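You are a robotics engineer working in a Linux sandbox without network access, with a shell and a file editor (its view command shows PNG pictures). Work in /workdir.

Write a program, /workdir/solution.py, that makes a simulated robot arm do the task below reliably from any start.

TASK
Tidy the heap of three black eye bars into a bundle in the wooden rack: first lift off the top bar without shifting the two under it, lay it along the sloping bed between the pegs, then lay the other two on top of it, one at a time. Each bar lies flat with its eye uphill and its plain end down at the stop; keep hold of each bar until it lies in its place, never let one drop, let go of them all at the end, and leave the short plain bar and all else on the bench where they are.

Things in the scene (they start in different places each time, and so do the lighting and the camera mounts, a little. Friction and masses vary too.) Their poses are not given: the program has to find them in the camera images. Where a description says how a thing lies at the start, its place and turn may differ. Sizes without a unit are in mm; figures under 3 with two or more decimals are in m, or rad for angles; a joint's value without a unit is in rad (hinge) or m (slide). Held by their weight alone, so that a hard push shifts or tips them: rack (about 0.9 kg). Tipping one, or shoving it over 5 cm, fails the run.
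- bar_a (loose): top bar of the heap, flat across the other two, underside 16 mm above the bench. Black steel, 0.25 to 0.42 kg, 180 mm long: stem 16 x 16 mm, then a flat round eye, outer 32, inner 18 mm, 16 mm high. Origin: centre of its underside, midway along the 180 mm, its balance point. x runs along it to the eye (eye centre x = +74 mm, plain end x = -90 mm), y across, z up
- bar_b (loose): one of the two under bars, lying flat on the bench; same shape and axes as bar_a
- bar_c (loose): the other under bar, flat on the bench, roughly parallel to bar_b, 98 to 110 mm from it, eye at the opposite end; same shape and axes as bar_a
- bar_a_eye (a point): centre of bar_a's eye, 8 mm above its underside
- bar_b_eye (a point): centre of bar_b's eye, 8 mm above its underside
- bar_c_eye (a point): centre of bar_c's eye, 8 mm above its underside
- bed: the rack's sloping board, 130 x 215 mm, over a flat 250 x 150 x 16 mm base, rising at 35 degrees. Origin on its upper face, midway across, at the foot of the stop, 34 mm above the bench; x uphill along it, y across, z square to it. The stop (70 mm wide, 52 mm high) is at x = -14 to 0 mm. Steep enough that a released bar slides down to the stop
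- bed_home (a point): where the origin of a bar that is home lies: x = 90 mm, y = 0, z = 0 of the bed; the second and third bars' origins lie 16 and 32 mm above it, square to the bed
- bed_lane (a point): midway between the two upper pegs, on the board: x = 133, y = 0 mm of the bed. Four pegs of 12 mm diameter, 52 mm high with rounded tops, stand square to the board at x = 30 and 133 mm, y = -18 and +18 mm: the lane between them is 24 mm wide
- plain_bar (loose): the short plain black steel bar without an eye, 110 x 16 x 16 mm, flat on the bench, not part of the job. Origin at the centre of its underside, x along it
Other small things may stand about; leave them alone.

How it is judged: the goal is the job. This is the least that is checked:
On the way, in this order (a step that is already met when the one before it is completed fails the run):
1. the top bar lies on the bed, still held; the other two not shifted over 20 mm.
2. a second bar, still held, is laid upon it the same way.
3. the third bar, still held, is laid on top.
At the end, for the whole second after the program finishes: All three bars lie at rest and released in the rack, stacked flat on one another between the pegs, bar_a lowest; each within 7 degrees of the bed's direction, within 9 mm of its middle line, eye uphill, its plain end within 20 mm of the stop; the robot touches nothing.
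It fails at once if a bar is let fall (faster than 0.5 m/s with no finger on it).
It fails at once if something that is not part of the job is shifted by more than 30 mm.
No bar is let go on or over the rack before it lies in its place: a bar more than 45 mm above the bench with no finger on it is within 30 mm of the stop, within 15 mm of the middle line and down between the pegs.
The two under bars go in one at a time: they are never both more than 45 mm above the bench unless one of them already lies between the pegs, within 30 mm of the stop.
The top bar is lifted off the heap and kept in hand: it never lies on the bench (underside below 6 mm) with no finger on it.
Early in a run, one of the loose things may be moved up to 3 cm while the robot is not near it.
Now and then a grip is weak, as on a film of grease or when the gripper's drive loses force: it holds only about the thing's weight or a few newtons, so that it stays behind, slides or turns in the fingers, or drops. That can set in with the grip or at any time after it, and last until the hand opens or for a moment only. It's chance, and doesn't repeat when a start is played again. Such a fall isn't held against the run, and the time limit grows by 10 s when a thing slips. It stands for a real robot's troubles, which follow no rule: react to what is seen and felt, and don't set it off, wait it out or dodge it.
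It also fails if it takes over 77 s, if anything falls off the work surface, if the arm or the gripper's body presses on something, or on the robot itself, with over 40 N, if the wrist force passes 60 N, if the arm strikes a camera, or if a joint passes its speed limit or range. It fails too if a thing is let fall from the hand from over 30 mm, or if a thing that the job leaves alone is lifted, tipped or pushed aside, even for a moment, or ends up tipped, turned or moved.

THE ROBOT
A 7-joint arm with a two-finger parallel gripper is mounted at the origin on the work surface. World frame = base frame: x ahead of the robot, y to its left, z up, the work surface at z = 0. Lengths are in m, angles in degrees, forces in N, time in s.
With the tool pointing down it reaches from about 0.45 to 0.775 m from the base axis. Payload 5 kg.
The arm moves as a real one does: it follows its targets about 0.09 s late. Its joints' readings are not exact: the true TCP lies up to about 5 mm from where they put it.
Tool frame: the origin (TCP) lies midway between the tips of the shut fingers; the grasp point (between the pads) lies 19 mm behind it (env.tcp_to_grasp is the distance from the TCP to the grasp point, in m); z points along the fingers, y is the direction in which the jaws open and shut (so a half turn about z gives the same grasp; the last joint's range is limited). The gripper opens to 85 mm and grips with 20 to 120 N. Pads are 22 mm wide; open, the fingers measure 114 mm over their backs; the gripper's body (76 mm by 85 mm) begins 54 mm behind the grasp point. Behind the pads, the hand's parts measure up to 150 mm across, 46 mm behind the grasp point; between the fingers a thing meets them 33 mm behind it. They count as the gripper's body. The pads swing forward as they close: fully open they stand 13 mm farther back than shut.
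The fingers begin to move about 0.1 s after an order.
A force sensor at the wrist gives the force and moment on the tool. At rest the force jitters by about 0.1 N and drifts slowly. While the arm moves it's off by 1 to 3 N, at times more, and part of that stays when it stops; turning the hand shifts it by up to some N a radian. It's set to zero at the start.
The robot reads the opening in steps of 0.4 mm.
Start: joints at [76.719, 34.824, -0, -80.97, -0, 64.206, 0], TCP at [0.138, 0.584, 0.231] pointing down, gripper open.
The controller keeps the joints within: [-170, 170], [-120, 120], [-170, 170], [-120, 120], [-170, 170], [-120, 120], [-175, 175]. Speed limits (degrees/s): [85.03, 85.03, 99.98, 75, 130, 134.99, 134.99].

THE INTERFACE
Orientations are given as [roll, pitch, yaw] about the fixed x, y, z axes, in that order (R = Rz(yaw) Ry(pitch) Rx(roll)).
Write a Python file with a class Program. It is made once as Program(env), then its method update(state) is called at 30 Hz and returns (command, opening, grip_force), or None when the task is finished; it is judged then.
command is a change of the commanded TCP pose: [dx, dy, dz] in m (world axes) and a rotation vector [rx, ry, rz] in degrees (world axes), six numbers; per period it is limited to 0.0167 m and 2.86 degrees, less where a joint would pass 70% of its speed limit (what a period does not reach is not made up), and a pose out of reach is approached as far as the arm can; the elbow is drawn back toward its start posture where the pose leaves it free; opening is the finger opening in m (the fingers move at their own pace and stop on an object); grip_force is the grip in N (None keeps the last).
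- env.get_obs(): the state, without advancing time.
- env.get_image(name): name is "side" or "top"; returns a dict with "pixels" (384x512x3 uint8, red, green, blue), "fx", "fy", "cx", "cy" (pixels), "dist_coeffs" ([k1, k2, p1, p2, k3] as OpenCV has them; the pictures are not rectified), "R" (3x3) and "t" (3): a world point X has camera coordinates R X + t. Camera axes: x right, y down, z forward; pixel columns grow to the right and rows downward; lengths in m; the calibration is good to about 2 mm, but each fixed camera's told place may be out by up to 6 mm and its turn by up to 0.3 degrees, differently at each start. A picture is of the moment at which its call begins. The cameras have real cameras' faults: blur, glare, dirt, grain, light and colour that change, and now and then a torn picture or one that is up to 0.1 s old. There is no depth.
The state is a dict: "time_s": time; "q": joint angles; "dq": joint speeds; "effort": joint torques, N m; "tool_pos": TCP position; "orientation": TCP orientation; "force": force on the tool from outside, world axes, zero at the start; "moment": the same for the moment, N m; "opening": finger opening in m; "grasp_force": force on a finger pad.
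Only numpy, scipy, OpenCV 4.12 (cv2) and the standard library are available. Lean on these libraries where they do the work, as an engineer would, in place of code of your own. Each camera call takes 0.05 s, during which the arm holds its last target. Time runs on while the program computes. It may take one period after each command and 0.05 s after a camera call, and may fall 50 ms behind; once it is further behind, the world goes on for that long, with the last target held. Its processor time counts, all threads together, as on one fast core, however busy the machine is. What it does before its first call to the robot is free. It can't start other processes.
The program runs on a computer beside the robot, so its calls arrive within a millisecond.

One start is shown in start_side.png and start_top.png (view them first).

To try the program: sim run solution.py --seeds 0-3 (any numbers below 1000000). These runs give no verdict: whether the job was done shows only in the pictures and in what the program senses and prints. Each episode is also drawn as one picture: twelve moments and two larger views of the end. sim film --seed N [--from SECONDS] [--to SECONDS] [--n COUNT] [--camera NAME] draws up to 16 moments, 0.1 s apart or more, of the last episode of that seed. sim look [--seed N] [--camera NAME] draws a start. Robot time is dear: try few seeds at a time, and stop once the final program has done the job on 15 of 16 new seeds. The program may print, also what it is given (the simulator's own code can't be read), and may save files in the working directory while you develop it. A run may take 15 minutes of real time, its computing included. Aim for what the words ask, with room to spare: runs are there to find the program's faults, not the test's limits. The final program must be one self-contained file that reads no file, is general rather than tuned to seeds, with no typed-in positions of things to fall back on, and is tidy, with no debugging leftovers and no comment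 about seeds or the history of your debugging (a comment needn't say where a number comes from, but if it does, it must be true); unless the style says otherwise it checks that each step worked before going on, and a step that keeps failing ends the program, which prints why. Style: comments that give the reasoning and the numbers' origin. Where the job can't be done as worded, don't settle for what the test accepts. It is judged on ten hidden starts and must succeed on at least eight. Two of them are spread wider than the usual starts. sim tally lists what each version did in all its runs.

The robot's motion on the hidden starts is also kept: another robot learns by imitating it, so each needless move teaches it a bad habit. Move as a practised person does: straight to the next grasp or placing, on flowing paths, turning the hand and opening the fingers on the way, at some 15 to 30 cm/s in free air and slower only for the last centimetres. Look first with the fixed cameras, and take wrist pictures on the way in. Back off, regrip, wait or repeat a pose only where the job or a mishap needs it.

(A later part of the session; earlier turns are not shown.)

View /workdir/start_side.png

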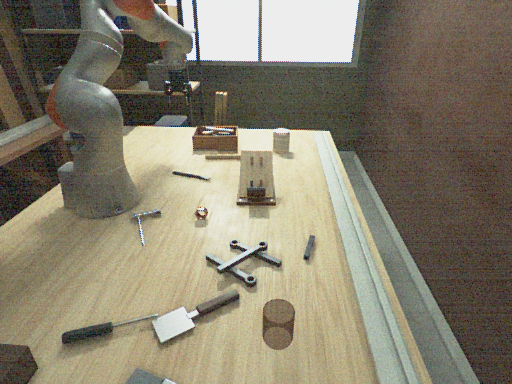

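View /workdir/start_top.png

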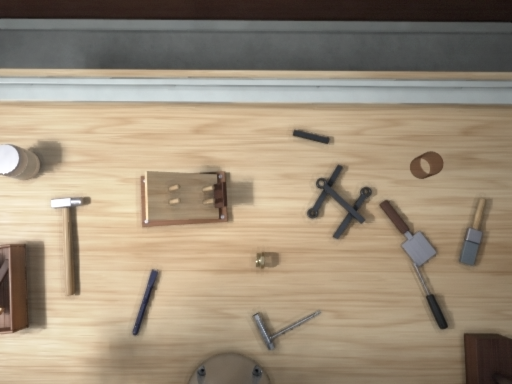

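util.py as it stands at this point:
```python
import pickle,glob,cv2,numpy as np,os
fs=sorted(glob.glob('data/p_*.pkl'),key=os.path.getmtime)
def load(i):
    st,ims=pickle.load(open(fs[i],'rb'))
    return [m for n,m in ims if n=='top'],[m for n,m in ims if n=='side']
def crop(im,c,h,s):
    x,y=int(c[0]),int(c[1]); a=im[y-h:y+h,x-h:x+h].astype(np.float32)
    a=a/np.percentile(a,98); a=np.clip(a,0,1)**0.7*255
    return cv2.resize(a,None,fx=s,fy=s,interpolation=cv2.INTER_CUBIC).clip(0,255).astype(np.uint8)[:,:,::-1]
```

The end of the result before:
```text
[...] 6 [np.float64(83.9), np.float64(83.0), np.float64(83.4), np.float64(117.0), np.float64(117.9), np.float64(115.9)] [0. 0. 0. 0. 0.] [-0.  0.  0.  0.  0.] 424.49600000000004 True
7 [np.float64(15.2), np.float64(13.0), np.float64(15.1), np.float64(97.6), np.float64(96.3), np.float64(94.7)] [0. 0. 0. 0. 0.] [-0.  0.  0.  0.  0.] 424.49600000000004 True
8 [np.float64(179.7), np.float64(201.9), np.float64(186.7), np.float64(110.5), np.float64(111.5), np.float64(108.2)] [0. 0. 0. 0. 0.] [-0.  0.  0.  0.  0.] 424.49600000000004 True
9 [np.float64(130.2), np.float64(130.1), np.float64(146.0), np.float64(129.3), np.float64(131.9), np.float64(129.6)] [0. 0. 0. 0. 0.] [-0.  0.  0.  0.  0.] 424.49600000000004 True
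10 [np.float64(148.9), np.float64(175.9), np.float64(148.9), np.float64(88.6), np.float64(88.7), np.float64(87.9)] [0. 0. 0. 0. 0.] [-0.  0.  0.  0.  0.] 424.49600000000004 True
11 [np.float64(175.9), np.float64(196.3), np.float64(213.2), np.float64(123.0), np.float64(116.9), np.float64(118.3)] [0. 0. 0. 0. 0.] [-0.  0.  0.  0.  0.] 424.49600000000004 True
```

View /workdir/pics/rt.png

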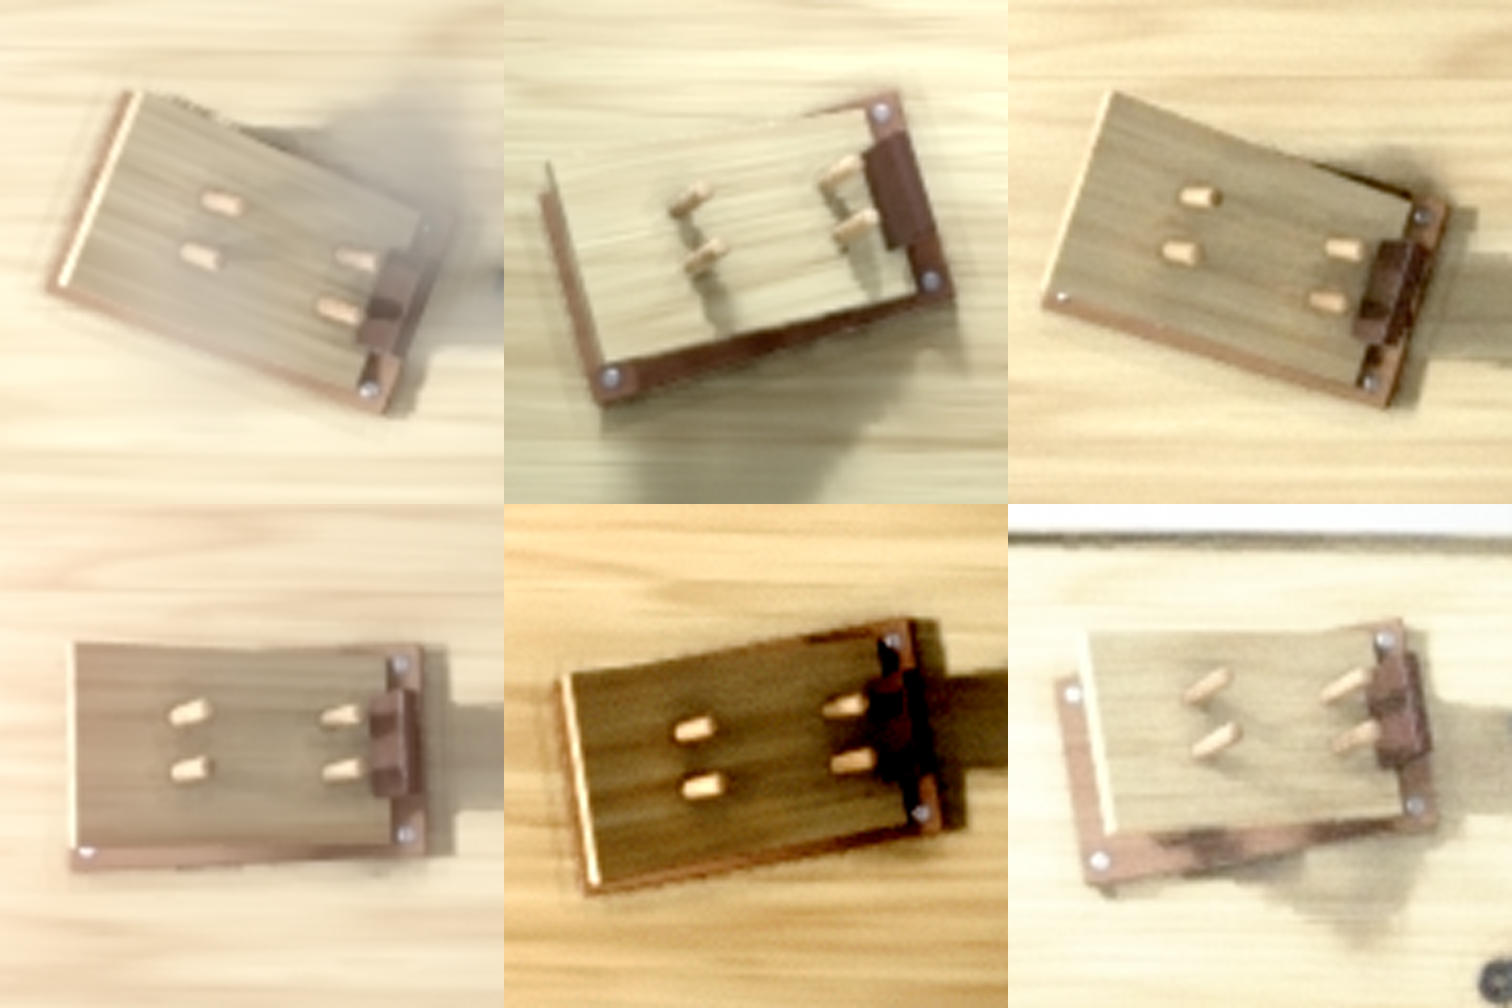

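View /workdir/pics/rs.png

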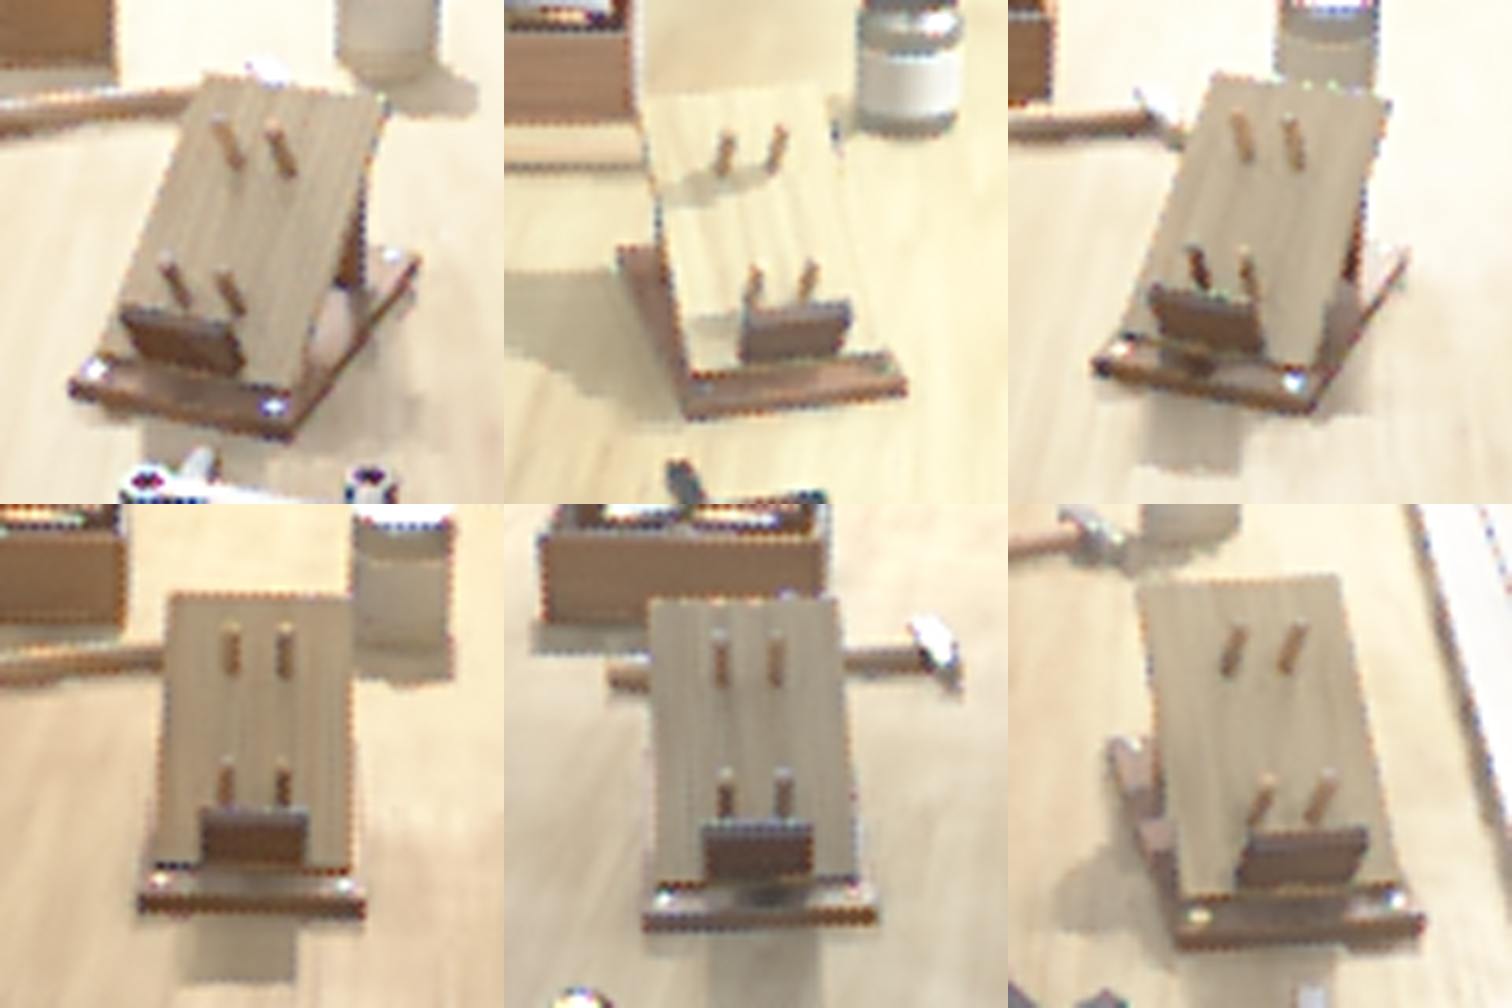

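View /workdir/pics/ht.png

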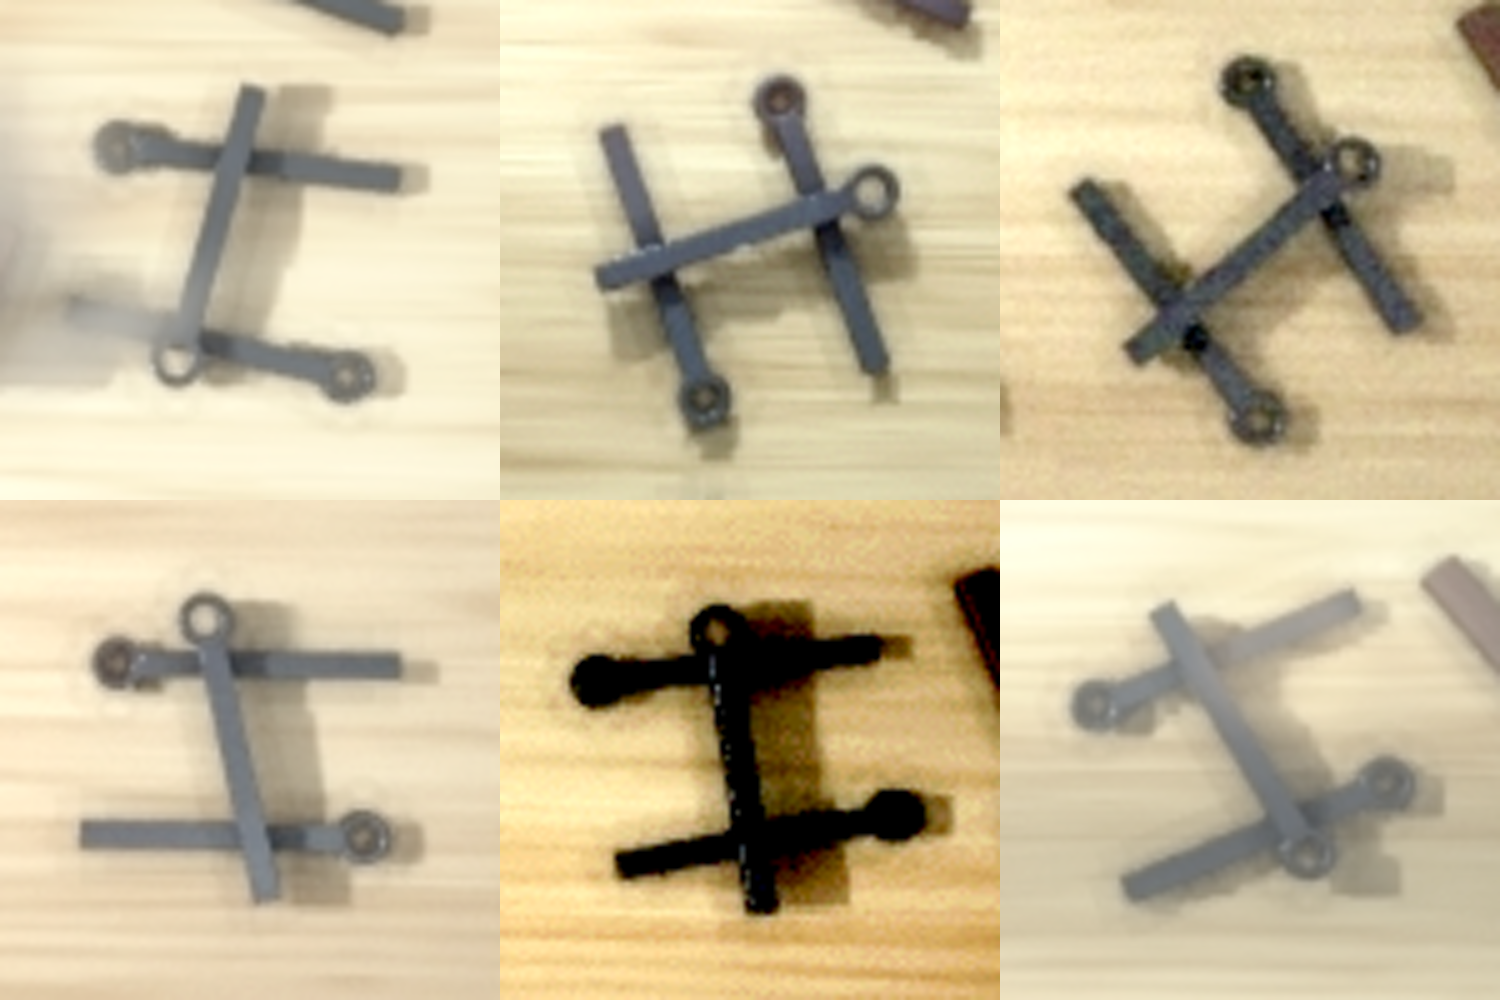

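```bash
cd /workdir; cat > vis.py <<'E'
import itertools
import cv2
import numpy as np
from scipy.ndimage import maximum_filter
from scipy.spatial.transform import Rotation

cv2.setNumThreads(1)

# ---- Sizes (m, rad), from the task description unless stated otherwise ----
BAR_HALF, BAR_SIDE = 0.090, 0.016
EYE_X, EYE_OUTER, EYE_INNER = 0.074, 0.016, 0.009
SLOPE = np.radians(35)
BED_HEIGHT = 0.034
PEG_HEIGHT = 0.052
PEGS = [(x, y) for x in (0.030, 0.133) for y in (-0.018, 0.018)]
BASE_FRONT, BOARD_FRONT, BOARD_THICK = -0.050, -0.015, 0.012


def pose(xyz=(0, 0, 0), heading=0.0, rise=0.0):
    """4x4 frame whose x axis points along `heading` and climbs by `rise`."""
    ch, sh, cr, sr = np.cos(heading), np.sin(heading), np.cos(rise), np.sin(rise)
    return np.array([[ch * cr, -sh, -ch * sr, xyz[0]], [sh * cr, ch, -sh * sr, xyz[1]],
                     [sr, 0, cr, xyz[2]], [0, 0, 0, 1.0]])


def apply(T, points):
    return np.asarray(points) @ T[:3, :3].T + T[:3, 3]


def wrap(angle):
    return (angle + np.pi) % (2 * np.pi) - np.pi


def flat(p, z=0.0):
    """Frame of a level thing at p = (x, y, heading)."""
    return pose((p[0], p[1], z), p[2])


BED_IN_RACK = pose((0, 0, BED_HEIGHT), 0, SLOPE)


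class View:
    """One picture with its calibration."""

    def __init__(self, shots, correction=np.zeros(6)):
        shot = shots[0]
        self.K = np.array([[shot["fx"], 0, shot["cx"]], [0, shot["fy"], shot["cy"]], [0, 0, 1]])
        frames = [s["pixels"].astype(np.float32) for s in shots]
        frames = [f / (f[::4, ::4].mean() + 1) for f in frames]
        image = frames[0]
        if len(frames) == 3:
            a, b, c = frames
            image = np.maximum(np.minimum(a, b), np.minimum(np.maximum(a, b), c))
        if np.any(shot["dist_coeffs"]):
            image = cv2.undistort(image, self.K, np.asarray(shot["dist_coeffs"]))
        self.image = cv2.GaussianBlur(image, (0, 0), 0.6)
        self.told = np.asarray(shot["R"]), np.asarray(shot["t"])
        self.correct(correction)

    def correct(self, correction):
        turn = cv2.Rodrigues(np.asarray(correction[3:], float))[0]
        self.R, self.t = turn @ self.told[0], turn @ (self.told[1] + correction[:3])
        self.centre = -self.R.T @ self.t

    def project(self, points):
        h = (points @ self.R.T + self.t) @ self.K.T
        return h[..., :2] / h[..., 2:]

    def on_grid(self, image, corner, step, shape):
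        """`image` resampled on a level grid: rows along world y, columns along x."""
        H = self.K @ np.column_stack([self.R[:, 0] * step, self.R[:, 1] * step, self.R @ corner + self.t])
        return cv2.warpPerspective(image, H, shape, flags=cv2.INTER_LINEAR | cv2.WARP_INVERSE_MAP)


def pieces(a, b, length=0.028):
    a, b = np.asarray(a, float), np.asarray(b, float)
    cuts = np.linspace(a, b, max(1, round(np.linalg.norm(b - a) / length)) + 1)
    return list(zip(cuts[:-1], cuts[1:]))


def box_edges(T, lo, hi):
    corners = list(itertools.product(*zip(lo, hi)))
    return [piece for a, b in itertools.combinations(corners, 2) if np.sum(np.not_equal(a, b)) == 1
            for piece in pieces(apply(T, a), apply(T, b))]


def ring(radius, z, angles):
    points = [(EYE_X + radius * np.cos(a), radius * np.sin(a), z) for a in np.radians(angles)]
    return list(zip(points[:-1], points[1:]))


def hidden(points, eye, boxes):
    """Which points have one of the boxes (frame, low corner, high corner) between them and `eye`."""
    result = np.zeros(len(points), bool)
    for T, lo, hi in boxes:
        start = (points - T[:3, 3]) @ T[:3, :3]
        ray = (eye - T[:3, 3]) @ T[:3, :3] - start + 1e-12
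        t0, t1 = (np.add(lo, 3e-4) - start) / ray, (np.subtract(hi, 3e-4) - start) / ray
        result |= np.maximum(np.minimum(t0, t1).max(1), 0) < np.maximum(t0, t1).min(1)
    return result


class Bar:
    EDGES = np.array(
        [p for y in (-0.008, 0.008) for z in (0, BAR_SIDE) for p in pieces((-BAR_HALF, y, z), (0.058, y, z), 0.019)]
        + [((-BAR_HALF, -0.008, z), (-BAR_HALF, 0.008, z)) for z in (0, BAR_SIDE)] * 2
        + [((-BAR_HALF, y, 0), (-BAR_HALF, y, BAR_SIDE)) for y in (-0.008, 0.008)]
        + [p for z in (0, BAR_SIDE) for p in ring(EYE_OUTER * 1.03, z, np.linspace(-140, 140, 8))]
        + ring(EYE_INNER * 1.05, BAR_SIDE, np.linspace(-180, 180, 7)))

    @staticmethod
    def boxes(T):
        eye = T @ pose((EYE_X, 0, 0))
        return [(T, (-BAR_HALF, -0.008, 0), (0.062, 0.008, BAR_SIDE))] + [
            (eye @ pose(heading=a), (-0.0148, -0.0061, 0), (0.0148, 0.0061, BAR_SIDE))
            for a in np.radians([0, 45, 90, 135])]

    @classmethod
    def edges(cls, eye):
        return cls.EDGES


class Rack:
    @staticmethod
    def boxes(T):
        bed = T @ BED_IN_RACK
        return [(T, (BASE_FRONT, -0.075, 0), (BASE_FRONT + 0.250, 0.075, 0.016)),
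                (bed, (BOARD_FRONT, -0.065, -BOARD_THICK), (BOARD_FRONT + 0.215, 0.065, 0)),
                (bed, (-0.014, -0.035, 0), (0, 0.035, PEG_HEIGHT))]

    @classmethod
    def edges(cls, eye):
        result = list(cls.EDGES)
        for x, y in PEGS:
            foot, top = apply(BED_IN_RACK, [(x, y, 0.004), (x, y, PEG_HEIGHT - 0.006)])
            side = np.cross(top - foot, eye - foot)
            side *= 0.006 / np.linalg.norm(side)
            for sign in (-1, 1):
                result += pieces(foot + sign * side, top + sign * side, 0.02)
        return np.array(result)

Rack.EDGES = [e for box in Rack.boxes(np.eye(4)) for e in box_edges(*box)]

OFFSETS = np.arange(-6, 6.01, 0.5)
ALONG = np.linspace(0.1, 0.9, 5)


def visible_edges(view, model, T, boxes):
    """The model's edge pieces (in its own frame) that the view can see."""
    edges = model.edges(apply(np.linalg.inv(T), view.centre))
    world = apply(T, edges)
    probes = np.concatenate([0.8 * world[:, 0] + 0.2 * world[:, 1], 0.2 * world[:, 0] + 0.8 * world[:, 1]])
    seen = ~hidden(probes, view.centre, model.boxes(T) + boxes).reshape(2, -1).any(0)
    pixels = view.project(world)
    seen &= np.linalg.norm(pixels[:, 1] - pixels[:, 0], axis=1) > 2
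    seen &= ((pixels > 3) & (pixels < np.array(view.image.shape[1::-1]) - 4)).all((1, 2))
    return edges[seen]


def edge_profiles(view, world):
    """For each piece: its middle and normal in the picture, and the edge strength (0..1) at OFFSETS."""
    pixels = view.project(world)
    along = pixels[:, 1] - pixels[:, 0]
    normal = along[:, ::-1] * (1, -1) / np.linalg.norm(along, axis=1, keepdims=True)
    steps = np.r_[OFFSETS[0] - 0.5, OFFSETS, OFFSETS[-1] + 0.5]
    grid = (pixels[:, None, None, 0] + ALONG[None, :, None, None] * along[:, None, None]
            + steps[None, None, :, None] * normal[:, None, None])
    colour = cv2.remap(view.image, grid.reshape(-1, len(steps), 2).astype(np.float32), None, cv2.INTER_LINEAR,
                       borderMode=cv2.BORDER_REPLICATE).reshape(len(world), len(ALONG), len(steps), 3).mean(1)
    slope = np.linalg.norm(colour[:, 2:] - colour[:, :-2], axis=2)
    slope /= np.linalg.norm(colour.mean(1), axis=1, keepdims=True) + 0.1
    return view.project(world.mean(1)), normal, slope


def fit(views, scene, guess, sigma, boxes=(), widths=(2.5, 1.8, 1.2, 0.9, 0.7, 0.7), centre=None):
    """Fit parameters p so that the edges of scene(p) = [(model, frame), ...] lie on picture edges."""
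    p = np.array(guess, float)
    centre = p.copy() if centre is None else centre
    prior = np.diag(1 / np.square(sigma))
    things = scene(p)
    seen = [[visible_edges(v, m, T, list(boxes) + [b for j, (m2, T2) in enumerate(things) if j != i for b in m2.boxes(T2)])
             for i, (m, T) in enumerate(things)] for v in views]

    def world(q):
        frames = scene(q)
        return [np.concatenate([apply(T, e) for (_, T), e in zip(frames, edges)]) for edges in seen]

    def middles(q):
        return [v.project(w.mean(1)) for v, w in zip(views, world(q))]

    moved = [middles(p + 1e-5 * d) for d in np.eye(len(p))]
    jacobians = [np.stack([(m[k] - base) / 1e-5 for m in moved], -1) for k, base in enumerate(middles(p))]
    for width in widths:
        yield
        rows, strength = [], []
        for view, w, jacobian in zip(views, world(p), jacobians):
            if len(w):
                _, normal, slope = edge_profiles(view, w)
                rows.append(np.einsum("ni,nij->nj", normal, jacobian))
                strength.append(slope)
        J, strength = np.concatenate(rows), np.concatenate(strength)
        peak = strength ** 2 / (strength.max(1, keepdims=True) + 0.05) ** 2
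        peak = peak ** 1.5
        step = np.zeros(len(p))
        for _ in range(4):
            near = np.exp(-0.5 * ((OFFSETS - (J @ step)[:, None]) / width) ** 2)
            vote = peak * near
            offset = vote @ OFFSETS / (vote.sum(1) + 1e-9)
            support = vote.sum(1) / near.sum(1).clip(1e-9)
            weight = support / (support + 0.1) / 0.7 ** 2
            information = J.T @ (weight[:, None] * J) + prior
            step = np.linalg.solve(information, J.T @ (weight * offset) + prior @ (centre - p))
        p += step
    score = [peak_at(peak, J @ step)]
    return p, score[0], np.linalg.inv(information)


def peak_at(peak, offsets):
    index = np.clip(np.round((offsets - OFFSETS[0]) / 0.5).astype(int), 0, len(OFFSETS) - 1)
    return peak[np.arange(len(peak)), index].mean()


def run(g):
    try:
        while True: next(g)
    except StopIteration as e: return e.value

AREA = np.array([[0.25, -0.62], [0.90, 0.55]])


def peaks(scores, headings, step, count, size):
    """The best local maxima of scores[heading, y, x] as (score, (x, y, heading))."""
    best, which = scores.max(0), scores.argmax(0)
    rows, cols = np.nonzero(best == maximum_filter(best, size))
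    order = np.argsort(-best[rows, cols])[:count]
    return [(best[r, c], np.array([*(AREA[0] + step * np.array([c, r])), headings[which[r, c]]]))
            for r, c in zip(rows[order], cols[order])]


def rack_candidates(view):
    step, bins = 0.007, 12
    shape = tuple(((AREA[1] - AREA[0]) / step).astype(int))
    level = cv2.blur(view.image.mean(2), (9, 9)) + 0.1
    gx, gy = (cv2.Sobel(view.image, -1, *d, scale=1 / 8) for d in ((1, 0), (0, 1)))
    maps = []
    for angle in np.arange(bins) * np.pi / bins:
        across, along = (cv2.transform(np.abs(gx * float(np.cos(a)) + gy * float(np.sin(a))), np.ones((1, 3))) / level
                         for a in (angle, angle + np.pi / 2))
        response = np.maximum(across - 1.5 * along, 0)
        maps.append(cv2.blur(cv2.dilate(response / (response + 0.15), np.ones((3, 3))), (3, 3)))
        yield
    headings = np.radians(np.arange(0, 360, 6))
    scores = np.zeros((len(headings), shape[1], shape[0]), np.float32)
    below = np.r_[view.centre[:2], 0]
    for score, heading in zip(scores, headings):
        edges = apply(pose(heading=heading), visible_edges(view, Rack, pose(below, heading), []))
        along = np.diff(view.project(edges + below), axis=1)[:, 0]
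        index = np.round((np.arctan2(along[:, 1], along[:, 0]) + np.pi / 2) / np.pi * bins).astype(int) % bins
        for middle, k in zip(edges.mean(1), index):
            score += view.on_grid(maps[k], middle + np.r_[AREA[0], 0], step, shape)
        score /= len(edges)
        yield
    return peaks(scores, headings, step, 6, 5)


def bar_candidates(view, count=14):
    step = 0.003
    shape = tuple(((AREA[1] - AREA[0]) / step).astype(int))
    red = view.on_grid(view.image[..., 0].copy(), np.r_[AREA[0], 0.016], step, shape)
    bench = cv2.morphologyEx(cv2.blur(red, (3, 3)), cv2.MORPH_CLOSE, np.ones((17, 17)))
    dark = 1 - (red + 0.02) / (bench + 0.02)
    y, x = np.mgrid[-34:35, -34:35] * step
    headings = np.radians(np.arange(0, 360, 5))
    scores = []
    for heading in headings:
        u, v = x * np.cos(heading) + y * np.sin(heading), y * np.cos(heading) - x * np.sin(heading)
        gap = np.minimum(np.maximum(np.abs(u + 0.014) - 0.076, np.abs(v) - 0.008), np.hypot(u - EYE_X, v) - EYE_OUTER)
        inside = np.clip(-gap / step, 0, 1) * (np.hypot(u - EYE_X, v) > EYE_INNER)
        outside = np.clip(gap / step, 0, 1) * np.clip((0.012 - gap) / step, 0, 1)
        scores.append(cv2.filter2D(dark, -1, (inside / inside.sum() - outside / outside.sum()).astype(np.float32)))
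        yield
    return peaks(np.array(scores), headings, step, count, 5)
E
cat > t1.py <<'E'
from util import *
from vis import *
import time
def draw(v,things,c,h=60,s=4):
    x,y=np.round(v.project(np.array(c))).astype(int)
    im=np.ascontiguousarray(crop(np.pad(v.image,((h,h),(h,h),(0,0))),(x+h,y+h),h,s))
    for m,T in things:
        for e in v.project(apply(T,visible_edges(v,m,T,[]))):
            q=((e-[x-h,y-h]+0.5)*s-0.5)*16
            cv2.line(im,tuple(q[0].astype(int)),tuple(q[1].astype(int)),(0,255,0),1,cv2.LINE_AA,4)
    return im
if __name__=='__main__':
  L=[];res=[]
  for i in range(12):
    t,s=load(i); vt,vs=View(t),View(s)
    t0=time.time(); c=run(rack_candidates(vt)); t1=time.time()
    b=run(bar_candidates(vt)); t2=time.time()
    print(i,round(t1-t0,2),round(t2-t1,2),[(round(float(a),2),p.round(2).tolist()) for a,p in c[:3]])
    print('   ',[(round(float(a),2),p.round(2).tolist()) for a,p in b[:6]])
    p,sc,C=run(fit([vt],lambda p:[(Rack,flat(p))],c[0][1],(.02,.02,.2)))
    q,sc2,C=run(fit([vs],lambda p:[(Rack,flat(p))],p,(.02,.02,.2)))
    print('   ',p.round(4),(q-p).round(4),sc,sc2); res.append((p,q))
    cen=apply(flat(p),(.07,0,.05))
    L.append(np.hstack([draw(vt,[(Rack,flat(p))],cen),draw(vs,[(Rack,flat(q))],cen,40,6)]))
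  pickle.dump(res,open('data/racks.pk','wb'))
  cv2.imwrite('pics/a.png',np.vstack([np.hstack(L[i:i+2]) for i in range(0,6,2)]))
E
python3 t1.py
```

View /workdir/pics/a.png

```text
0 2.88 2.83 [(0.56, [0.54, 0.05, 1.26]), (0.37, [0.59, 0.19, 4.4]), (0.36, [0.38, 0.51, 3.25])]
    [(0.42, [0.64, -0.15, 1.48]), (0.33, [0.4, 0.45, 0.35]), (0.32, [0.74, -0.19, 4.36]), (0.31, [0.74, -0.18, 4.36]), (0.31, [0.74, -0.18, 4.36]), (0.31, [0.49, 0.48, 0.35])]
    [0.5402 0.0417 1.2364] [-0.0004 -0.01    0.0016] 0.1746143 0.2392212
1 2.34 3.92 [(0.58, [0.58, 0.14, 1.88]), (0.48, [0.54, 0.13, 1.78]), (0.46, [0.54, 0.28, 4.92])]
    [(0.45, [0.56, -0.15, 0.35]), (0.44, [0.53, -0.06, 3.49]), (0.42, [0.28, 0.24, 2.97]), (0.38, [0.31, -0.54, 0.87]), (0.35, [0.5, 0.17, 4.97]), (0.34, [0.49, 0.21, 1.83])]
    [0.5825 0.1353 1.8882] [ 0.0031 -0.0142 -0.0153] 0.22276345 0.23669855
2 1.44 2.68 [(0.65, [0.59, 0.13, 1.26]), (0.48, [0.64, 0.28, 4.4]), (0.48, [0.62, 0.23, 4.4])]
    [(0.46, [0.5, -0.32, 0.52]), (0.45, [0.43, -0.24, 3.75]), (0.42, [0.78, -0.2, 1.31]), (0.42, [0.78, -0.21, 4.45]), (0.42, [0.78, -0.18, 1.31]), (0.42, [0.36, 0.48, 0.35])]
    [0.5955 0.1299 1.2862] [ 0.0054 -0.0037  0.0117] 0.27963725 0.25472406
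3 1.7 3.45 [(0.6, [0.6, 0.21, 1.26]), (0.49, [0.63, 0.3, 4.4]), (0.47, [0.64, 0.33, 4.4])]
    [(0.4, [0.5, -0.33, 6.02]), (0.39, [0.54, -0.24, 2.88]), (0.36, [0.78, -0.16, 4.63]), (0.36, [0.78, -0.13, 1.48]), (0.31, [0.52, -0.28, 1.22]), (0.28, [0.51, -0.3, 1.22])]
    [0.5988 0.2071 1.2724] [ 0.0036 -0.0147  0.0204] 0.23642278 0.18630345
4 2.08 2.6 [(0.62, [0.57, 0.13, 1.68]), (0.45, [0.56, 0.28, 4.71]), (0.43, [0.56, 0.24, 4.71])]
    [(0.4, [0.5, -0.19, 1.57]), (0.36, [0.4, -0.19, 4.71]), (0.34, [0.76, -0.2, 1.48]), (0.34, [0.77, -0.18, 1.48]), (0.31, [0.42, 0.47, 3.49]), (0.28, [0.28, 0.23, 2.97])]
    [0.5718 0.1265 1.6329] [ 0.0049 -0.0137 -0.003 ] 0.23967512 0.31018898
5 1.84 3.8 [(0.58, [0.64, 0.08, 1.47]), (0.44, [0.68, 0.23, 4.4]), (0.4, [0.67, 0.19, 4.4])]
    [(0.4, [0.45, -0.29, 4.63]), (0.4, [0.84, 0.05, 1.57]), (0.38, [0.56, -0.29, 1.48]), (0.37, [0.73, -0.22, 4.1]), (0.37, [0.74, -0.21, 0.96]), (0.37, [0.74, -0.2, 0.96])]
    [0.641  0.08   1.4133] [-0.0038  0.0022  0.0147] 0.20400736 0.21733241
6 2.41 5.15 [(0.59, [0.52, 0.18, 1.47]), (0.45, [0.54, 0.29, 4.61]), (0.44, [0.54, 0.34, 4.61])]
    [(0.44, [0.6, -0.16, 1.92]), (0.42, [0.51, -0.19, 5.06]), (0.4, [0.39, 0.5, 3.32]), (0.38, [0.42, 0.51, 3.32]), (0.37, [0.56, -0.15, 0.44]), (0.36, [0.47, 0.52, 3.32])]
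    [0.5246 0.1781 1.4844] [0.0043 0.     0.0031] 0.17141579 0.25923398
7 2.58 5.45 [(0.81, [0.45, 0.11, 1.78]), (0.63, [0.42, 0.26, 4.92]), (0.58, [0.43, 0.21, 4.92])]
    [(0.54, [0.72, -0.21, 4.8]), (0.53, [0.49, -0.3, 0.17]), (0.53, [0.36, 0.45, 0.35]), (0.53, [0.72, -0.19, 1.66]), (0.51, [0.55, -0.3, 1.75]), (0.51, [0.44, -0.32, 4.89])]
    [0.4532 0.1027 1.7705] [-0.0017  0.0095 -0.001 ] 0.32711092 0.2453415
8 1.46 5.61 [(0.55, [0.72, 0.0, 1.78]), (0.39, [0.7, 0.16, 4.71]), (0.38, [0.77, 0.0, 1.57])]
    [(0.43, [0.85, 0.44, 1.57]), (0.41, [0.85, 0.54, 4.71]), (0.39, [0.59, -0.15, 2.18]), (0.39, [0.51, -0.22, 5.24]), (0.36, [0.56, -0.2, 3.93]), (0.33, [0.72, -0.16, 4.63])]
    [7.2000e-01 8.0000e-04 1.7629e+00] [-0.012  -0.0079  0.0074] 0.19543499 0.2566009
9 2.26 3.59 [(0.69, [0.48, 0.02, 1.36]), (0.49, [0.51, 0.16, 4.5]), (0.41, [0.46, -0.07, 1.36])]
    [(0.42, [0.53, -0.13, 3.4]), (0.39, [0.55, -0.23, 0.26]), (0.35, [0.37, 0.49, 0.35]), (0.35, [0.73, -0.15, 1.83]), (0.35, [0.73, -0.14, 1.83]), (0.34, [0.72, -0.13, 1.83])]
    [0.4832 0.0135 1.3859] [-0.0007 -0.0027  0.0067] 0.26398894 0.21775529
10 2.18 2.77 [(0.6, [0.51, 0.17, 1.36]), (0.47, [0.53, 0.26, 4.5]), (0.45, [0.54, 0.33, 4.5])]
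    [(0.38, [0.36, 0.44, 3.58]), (0.38, [0.53, -0.21, 1.31]), (0.38, [0.45, 0.48, 3.58]), (0.36, [0.4, 0.46, 3.58]), (0.36, [0.42, -0.18, 4.45]), (0.32, [0.76, -0.16, 4.97])]
    [0.5097 0.1682 1.3234] [0.0042 0.0033 0.0079] 0.24156918 0.14533803
11 2.02 1.85 [(0.55, [0.46, 0.02, 1.26]), (0.4, [0.51, 0.16, 4.4]), (0.31, [0.43, -0.07, 1.26])]
    [(0.3, [0.35, 0.41, 3.67]), (0.3, [0.73, -0.26, 4.45]), (0.3, [0.73, -0.25, 4.45]), (0.29, [0.73, -0.24, 1.31]), (0.29, [0.74, -0.23, 1.31]), (0.24, [0.42, -0.3, 5.06])]
    [0.4591 0.019  1.2411] [0.0063 0.0025 0.0143] 0.17153144 0.17878537
```

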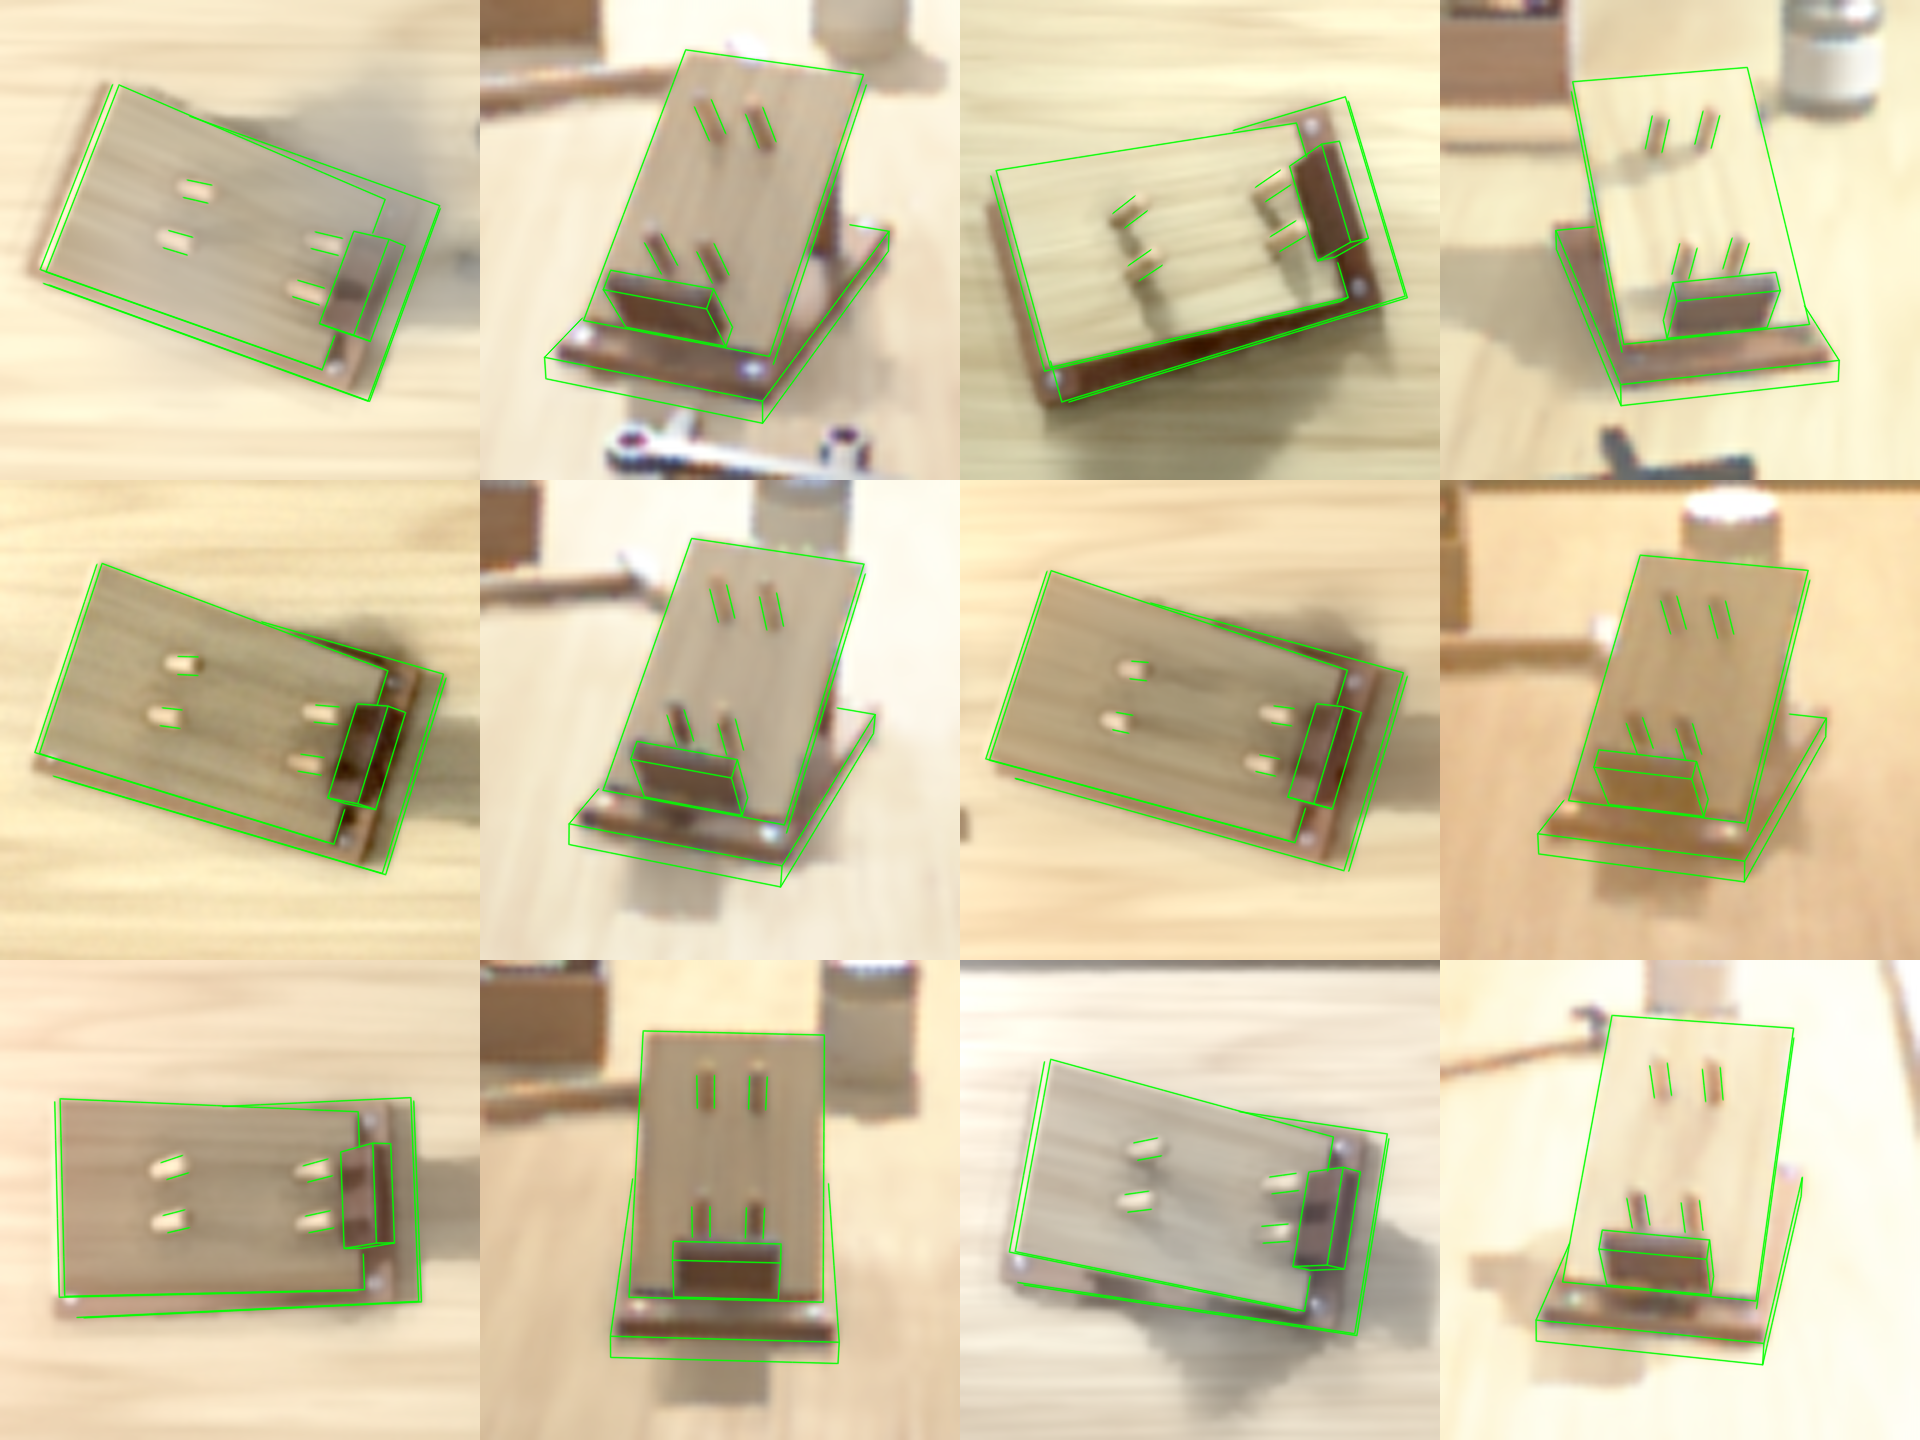

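```bash
cd /workdir; cat > t2.py <<'E'
from util import *
import vis,time
from vis import *
res=pickle.load(open('data/racks.pk','rb'))
V=[[View(x) for x in load(i)] for i in range(12)]
def ev(bf,bo,th):
    vis.BASE_FRONT,vis.BOARD_FRONT,vis.BOARD_THICK=bf,bo,th
    Rack.EDGES = [e for box in Rack.boxes(np.eye(4)) for e in box_edges(*box)]
    S=[[run(fit([v],lambda p:[(Rack,flat(p))],r,(.02,.02,.2)))[1] for v,r in zip(vv,rr)] for vv,rr in zip(V,res)]
    return np.mean(S,0).round(4)
for bf in (-.04,-.036,-.033,-.03,-.027,-.024): print('bf',bf,ev(bf,-.015,.012))
for bo in (-.022,-.02,-.017,-.014,-.011): print('bo',bo,ev(-.033,bo,.012))
for th in (.008,.01,.012,.014,.016): print('th',th,ev(-.033,-.015,th))
for f in (rack_candidates,bar_candidates,lambda v:fit([v],lambda p:[(Rack,flat(p))],res[0][0],(.02,.02,.2))):
    t=time.process_time();w=time.time();run(f(V[0][0]));print(time.process_time()-t,time.time()-w)
E
OMP_NUM_THREADS=1 python3 t2.py; uptime
cat > tm.py <<'E'
import time,cv2,numpy as np
class Program:
    def __init__(s,env): s.env=env
    def update(s,st):
        a=np.random.rand(390,216).astype('f');k=np.random.rand(69,69).astype('f')
        cv2.setNumThreads(1)
        t0=s.env.get_obs()['time_s'];c=time.process_time();w=time.time()
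        for i in range(100): cv2.filter2D(a,-1,k)
        print(s.env.get_obs()['time_s']-t0,time.process_time()-c,time.time()-w)
        t0=s.env.get_obs()['time_s'];c=time.process_time();w=time.time()
        for i in range(20000): a[:3,:3]@a[:3,:3]+np.cos(a[0,:3])
        print(s.env.get_obs()['time_s']-t0,time.process_time()-c,time.time()-w)
E
sim run tm.py --seeds 0
```

```text
bf -0.04 [0.2246 0.2371]
bf -0.036 [0.231  0.2517]
bf -0.033 [0.2278 0.259 ]
bf -0.03 [0.2177 0.2591]
bf -0.027 [0.212  0.2546]
bf -0.024 [0.217  0.2453]
bo -0.022 [0.2043 0.2538]
bo -0.02 [0.2078 0.2563]
bo -0.017 [0.224  0.2577]
bo -0.014 [0.2267 0.2527]
bo -0.011 [0.2076 0.2481]
th 0.008 [0.2287 0.2545]
th 0.01 [0.2268 0.2548]
th 0.012 [0.2278 0.259 ]
th 0.014 [0.2272 0.2582]
th 0.016 [0.2271 0.2579]
2.2731506259999996 2.2743210792541504
2.4579043439999992 2.4618313312530518
0.00896656699999987 0.008968830108642578
 06:51:40 up 5 min,  0 users,  load average: 0.71, 0.51, 0.25
seed 0: ran (2.13 s, 0.82 s of it while the program computed)
  peaks (forces smoothed over 0.04 s; joint_speed as a share of its limit): {'wrist_N': 0.03, 'joint_speed': 0.0}
  printed:
    0.825 2.858911008 4.467398166656494
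    0.0 0.11641609100000005 0.16944122314453125
1 run
```

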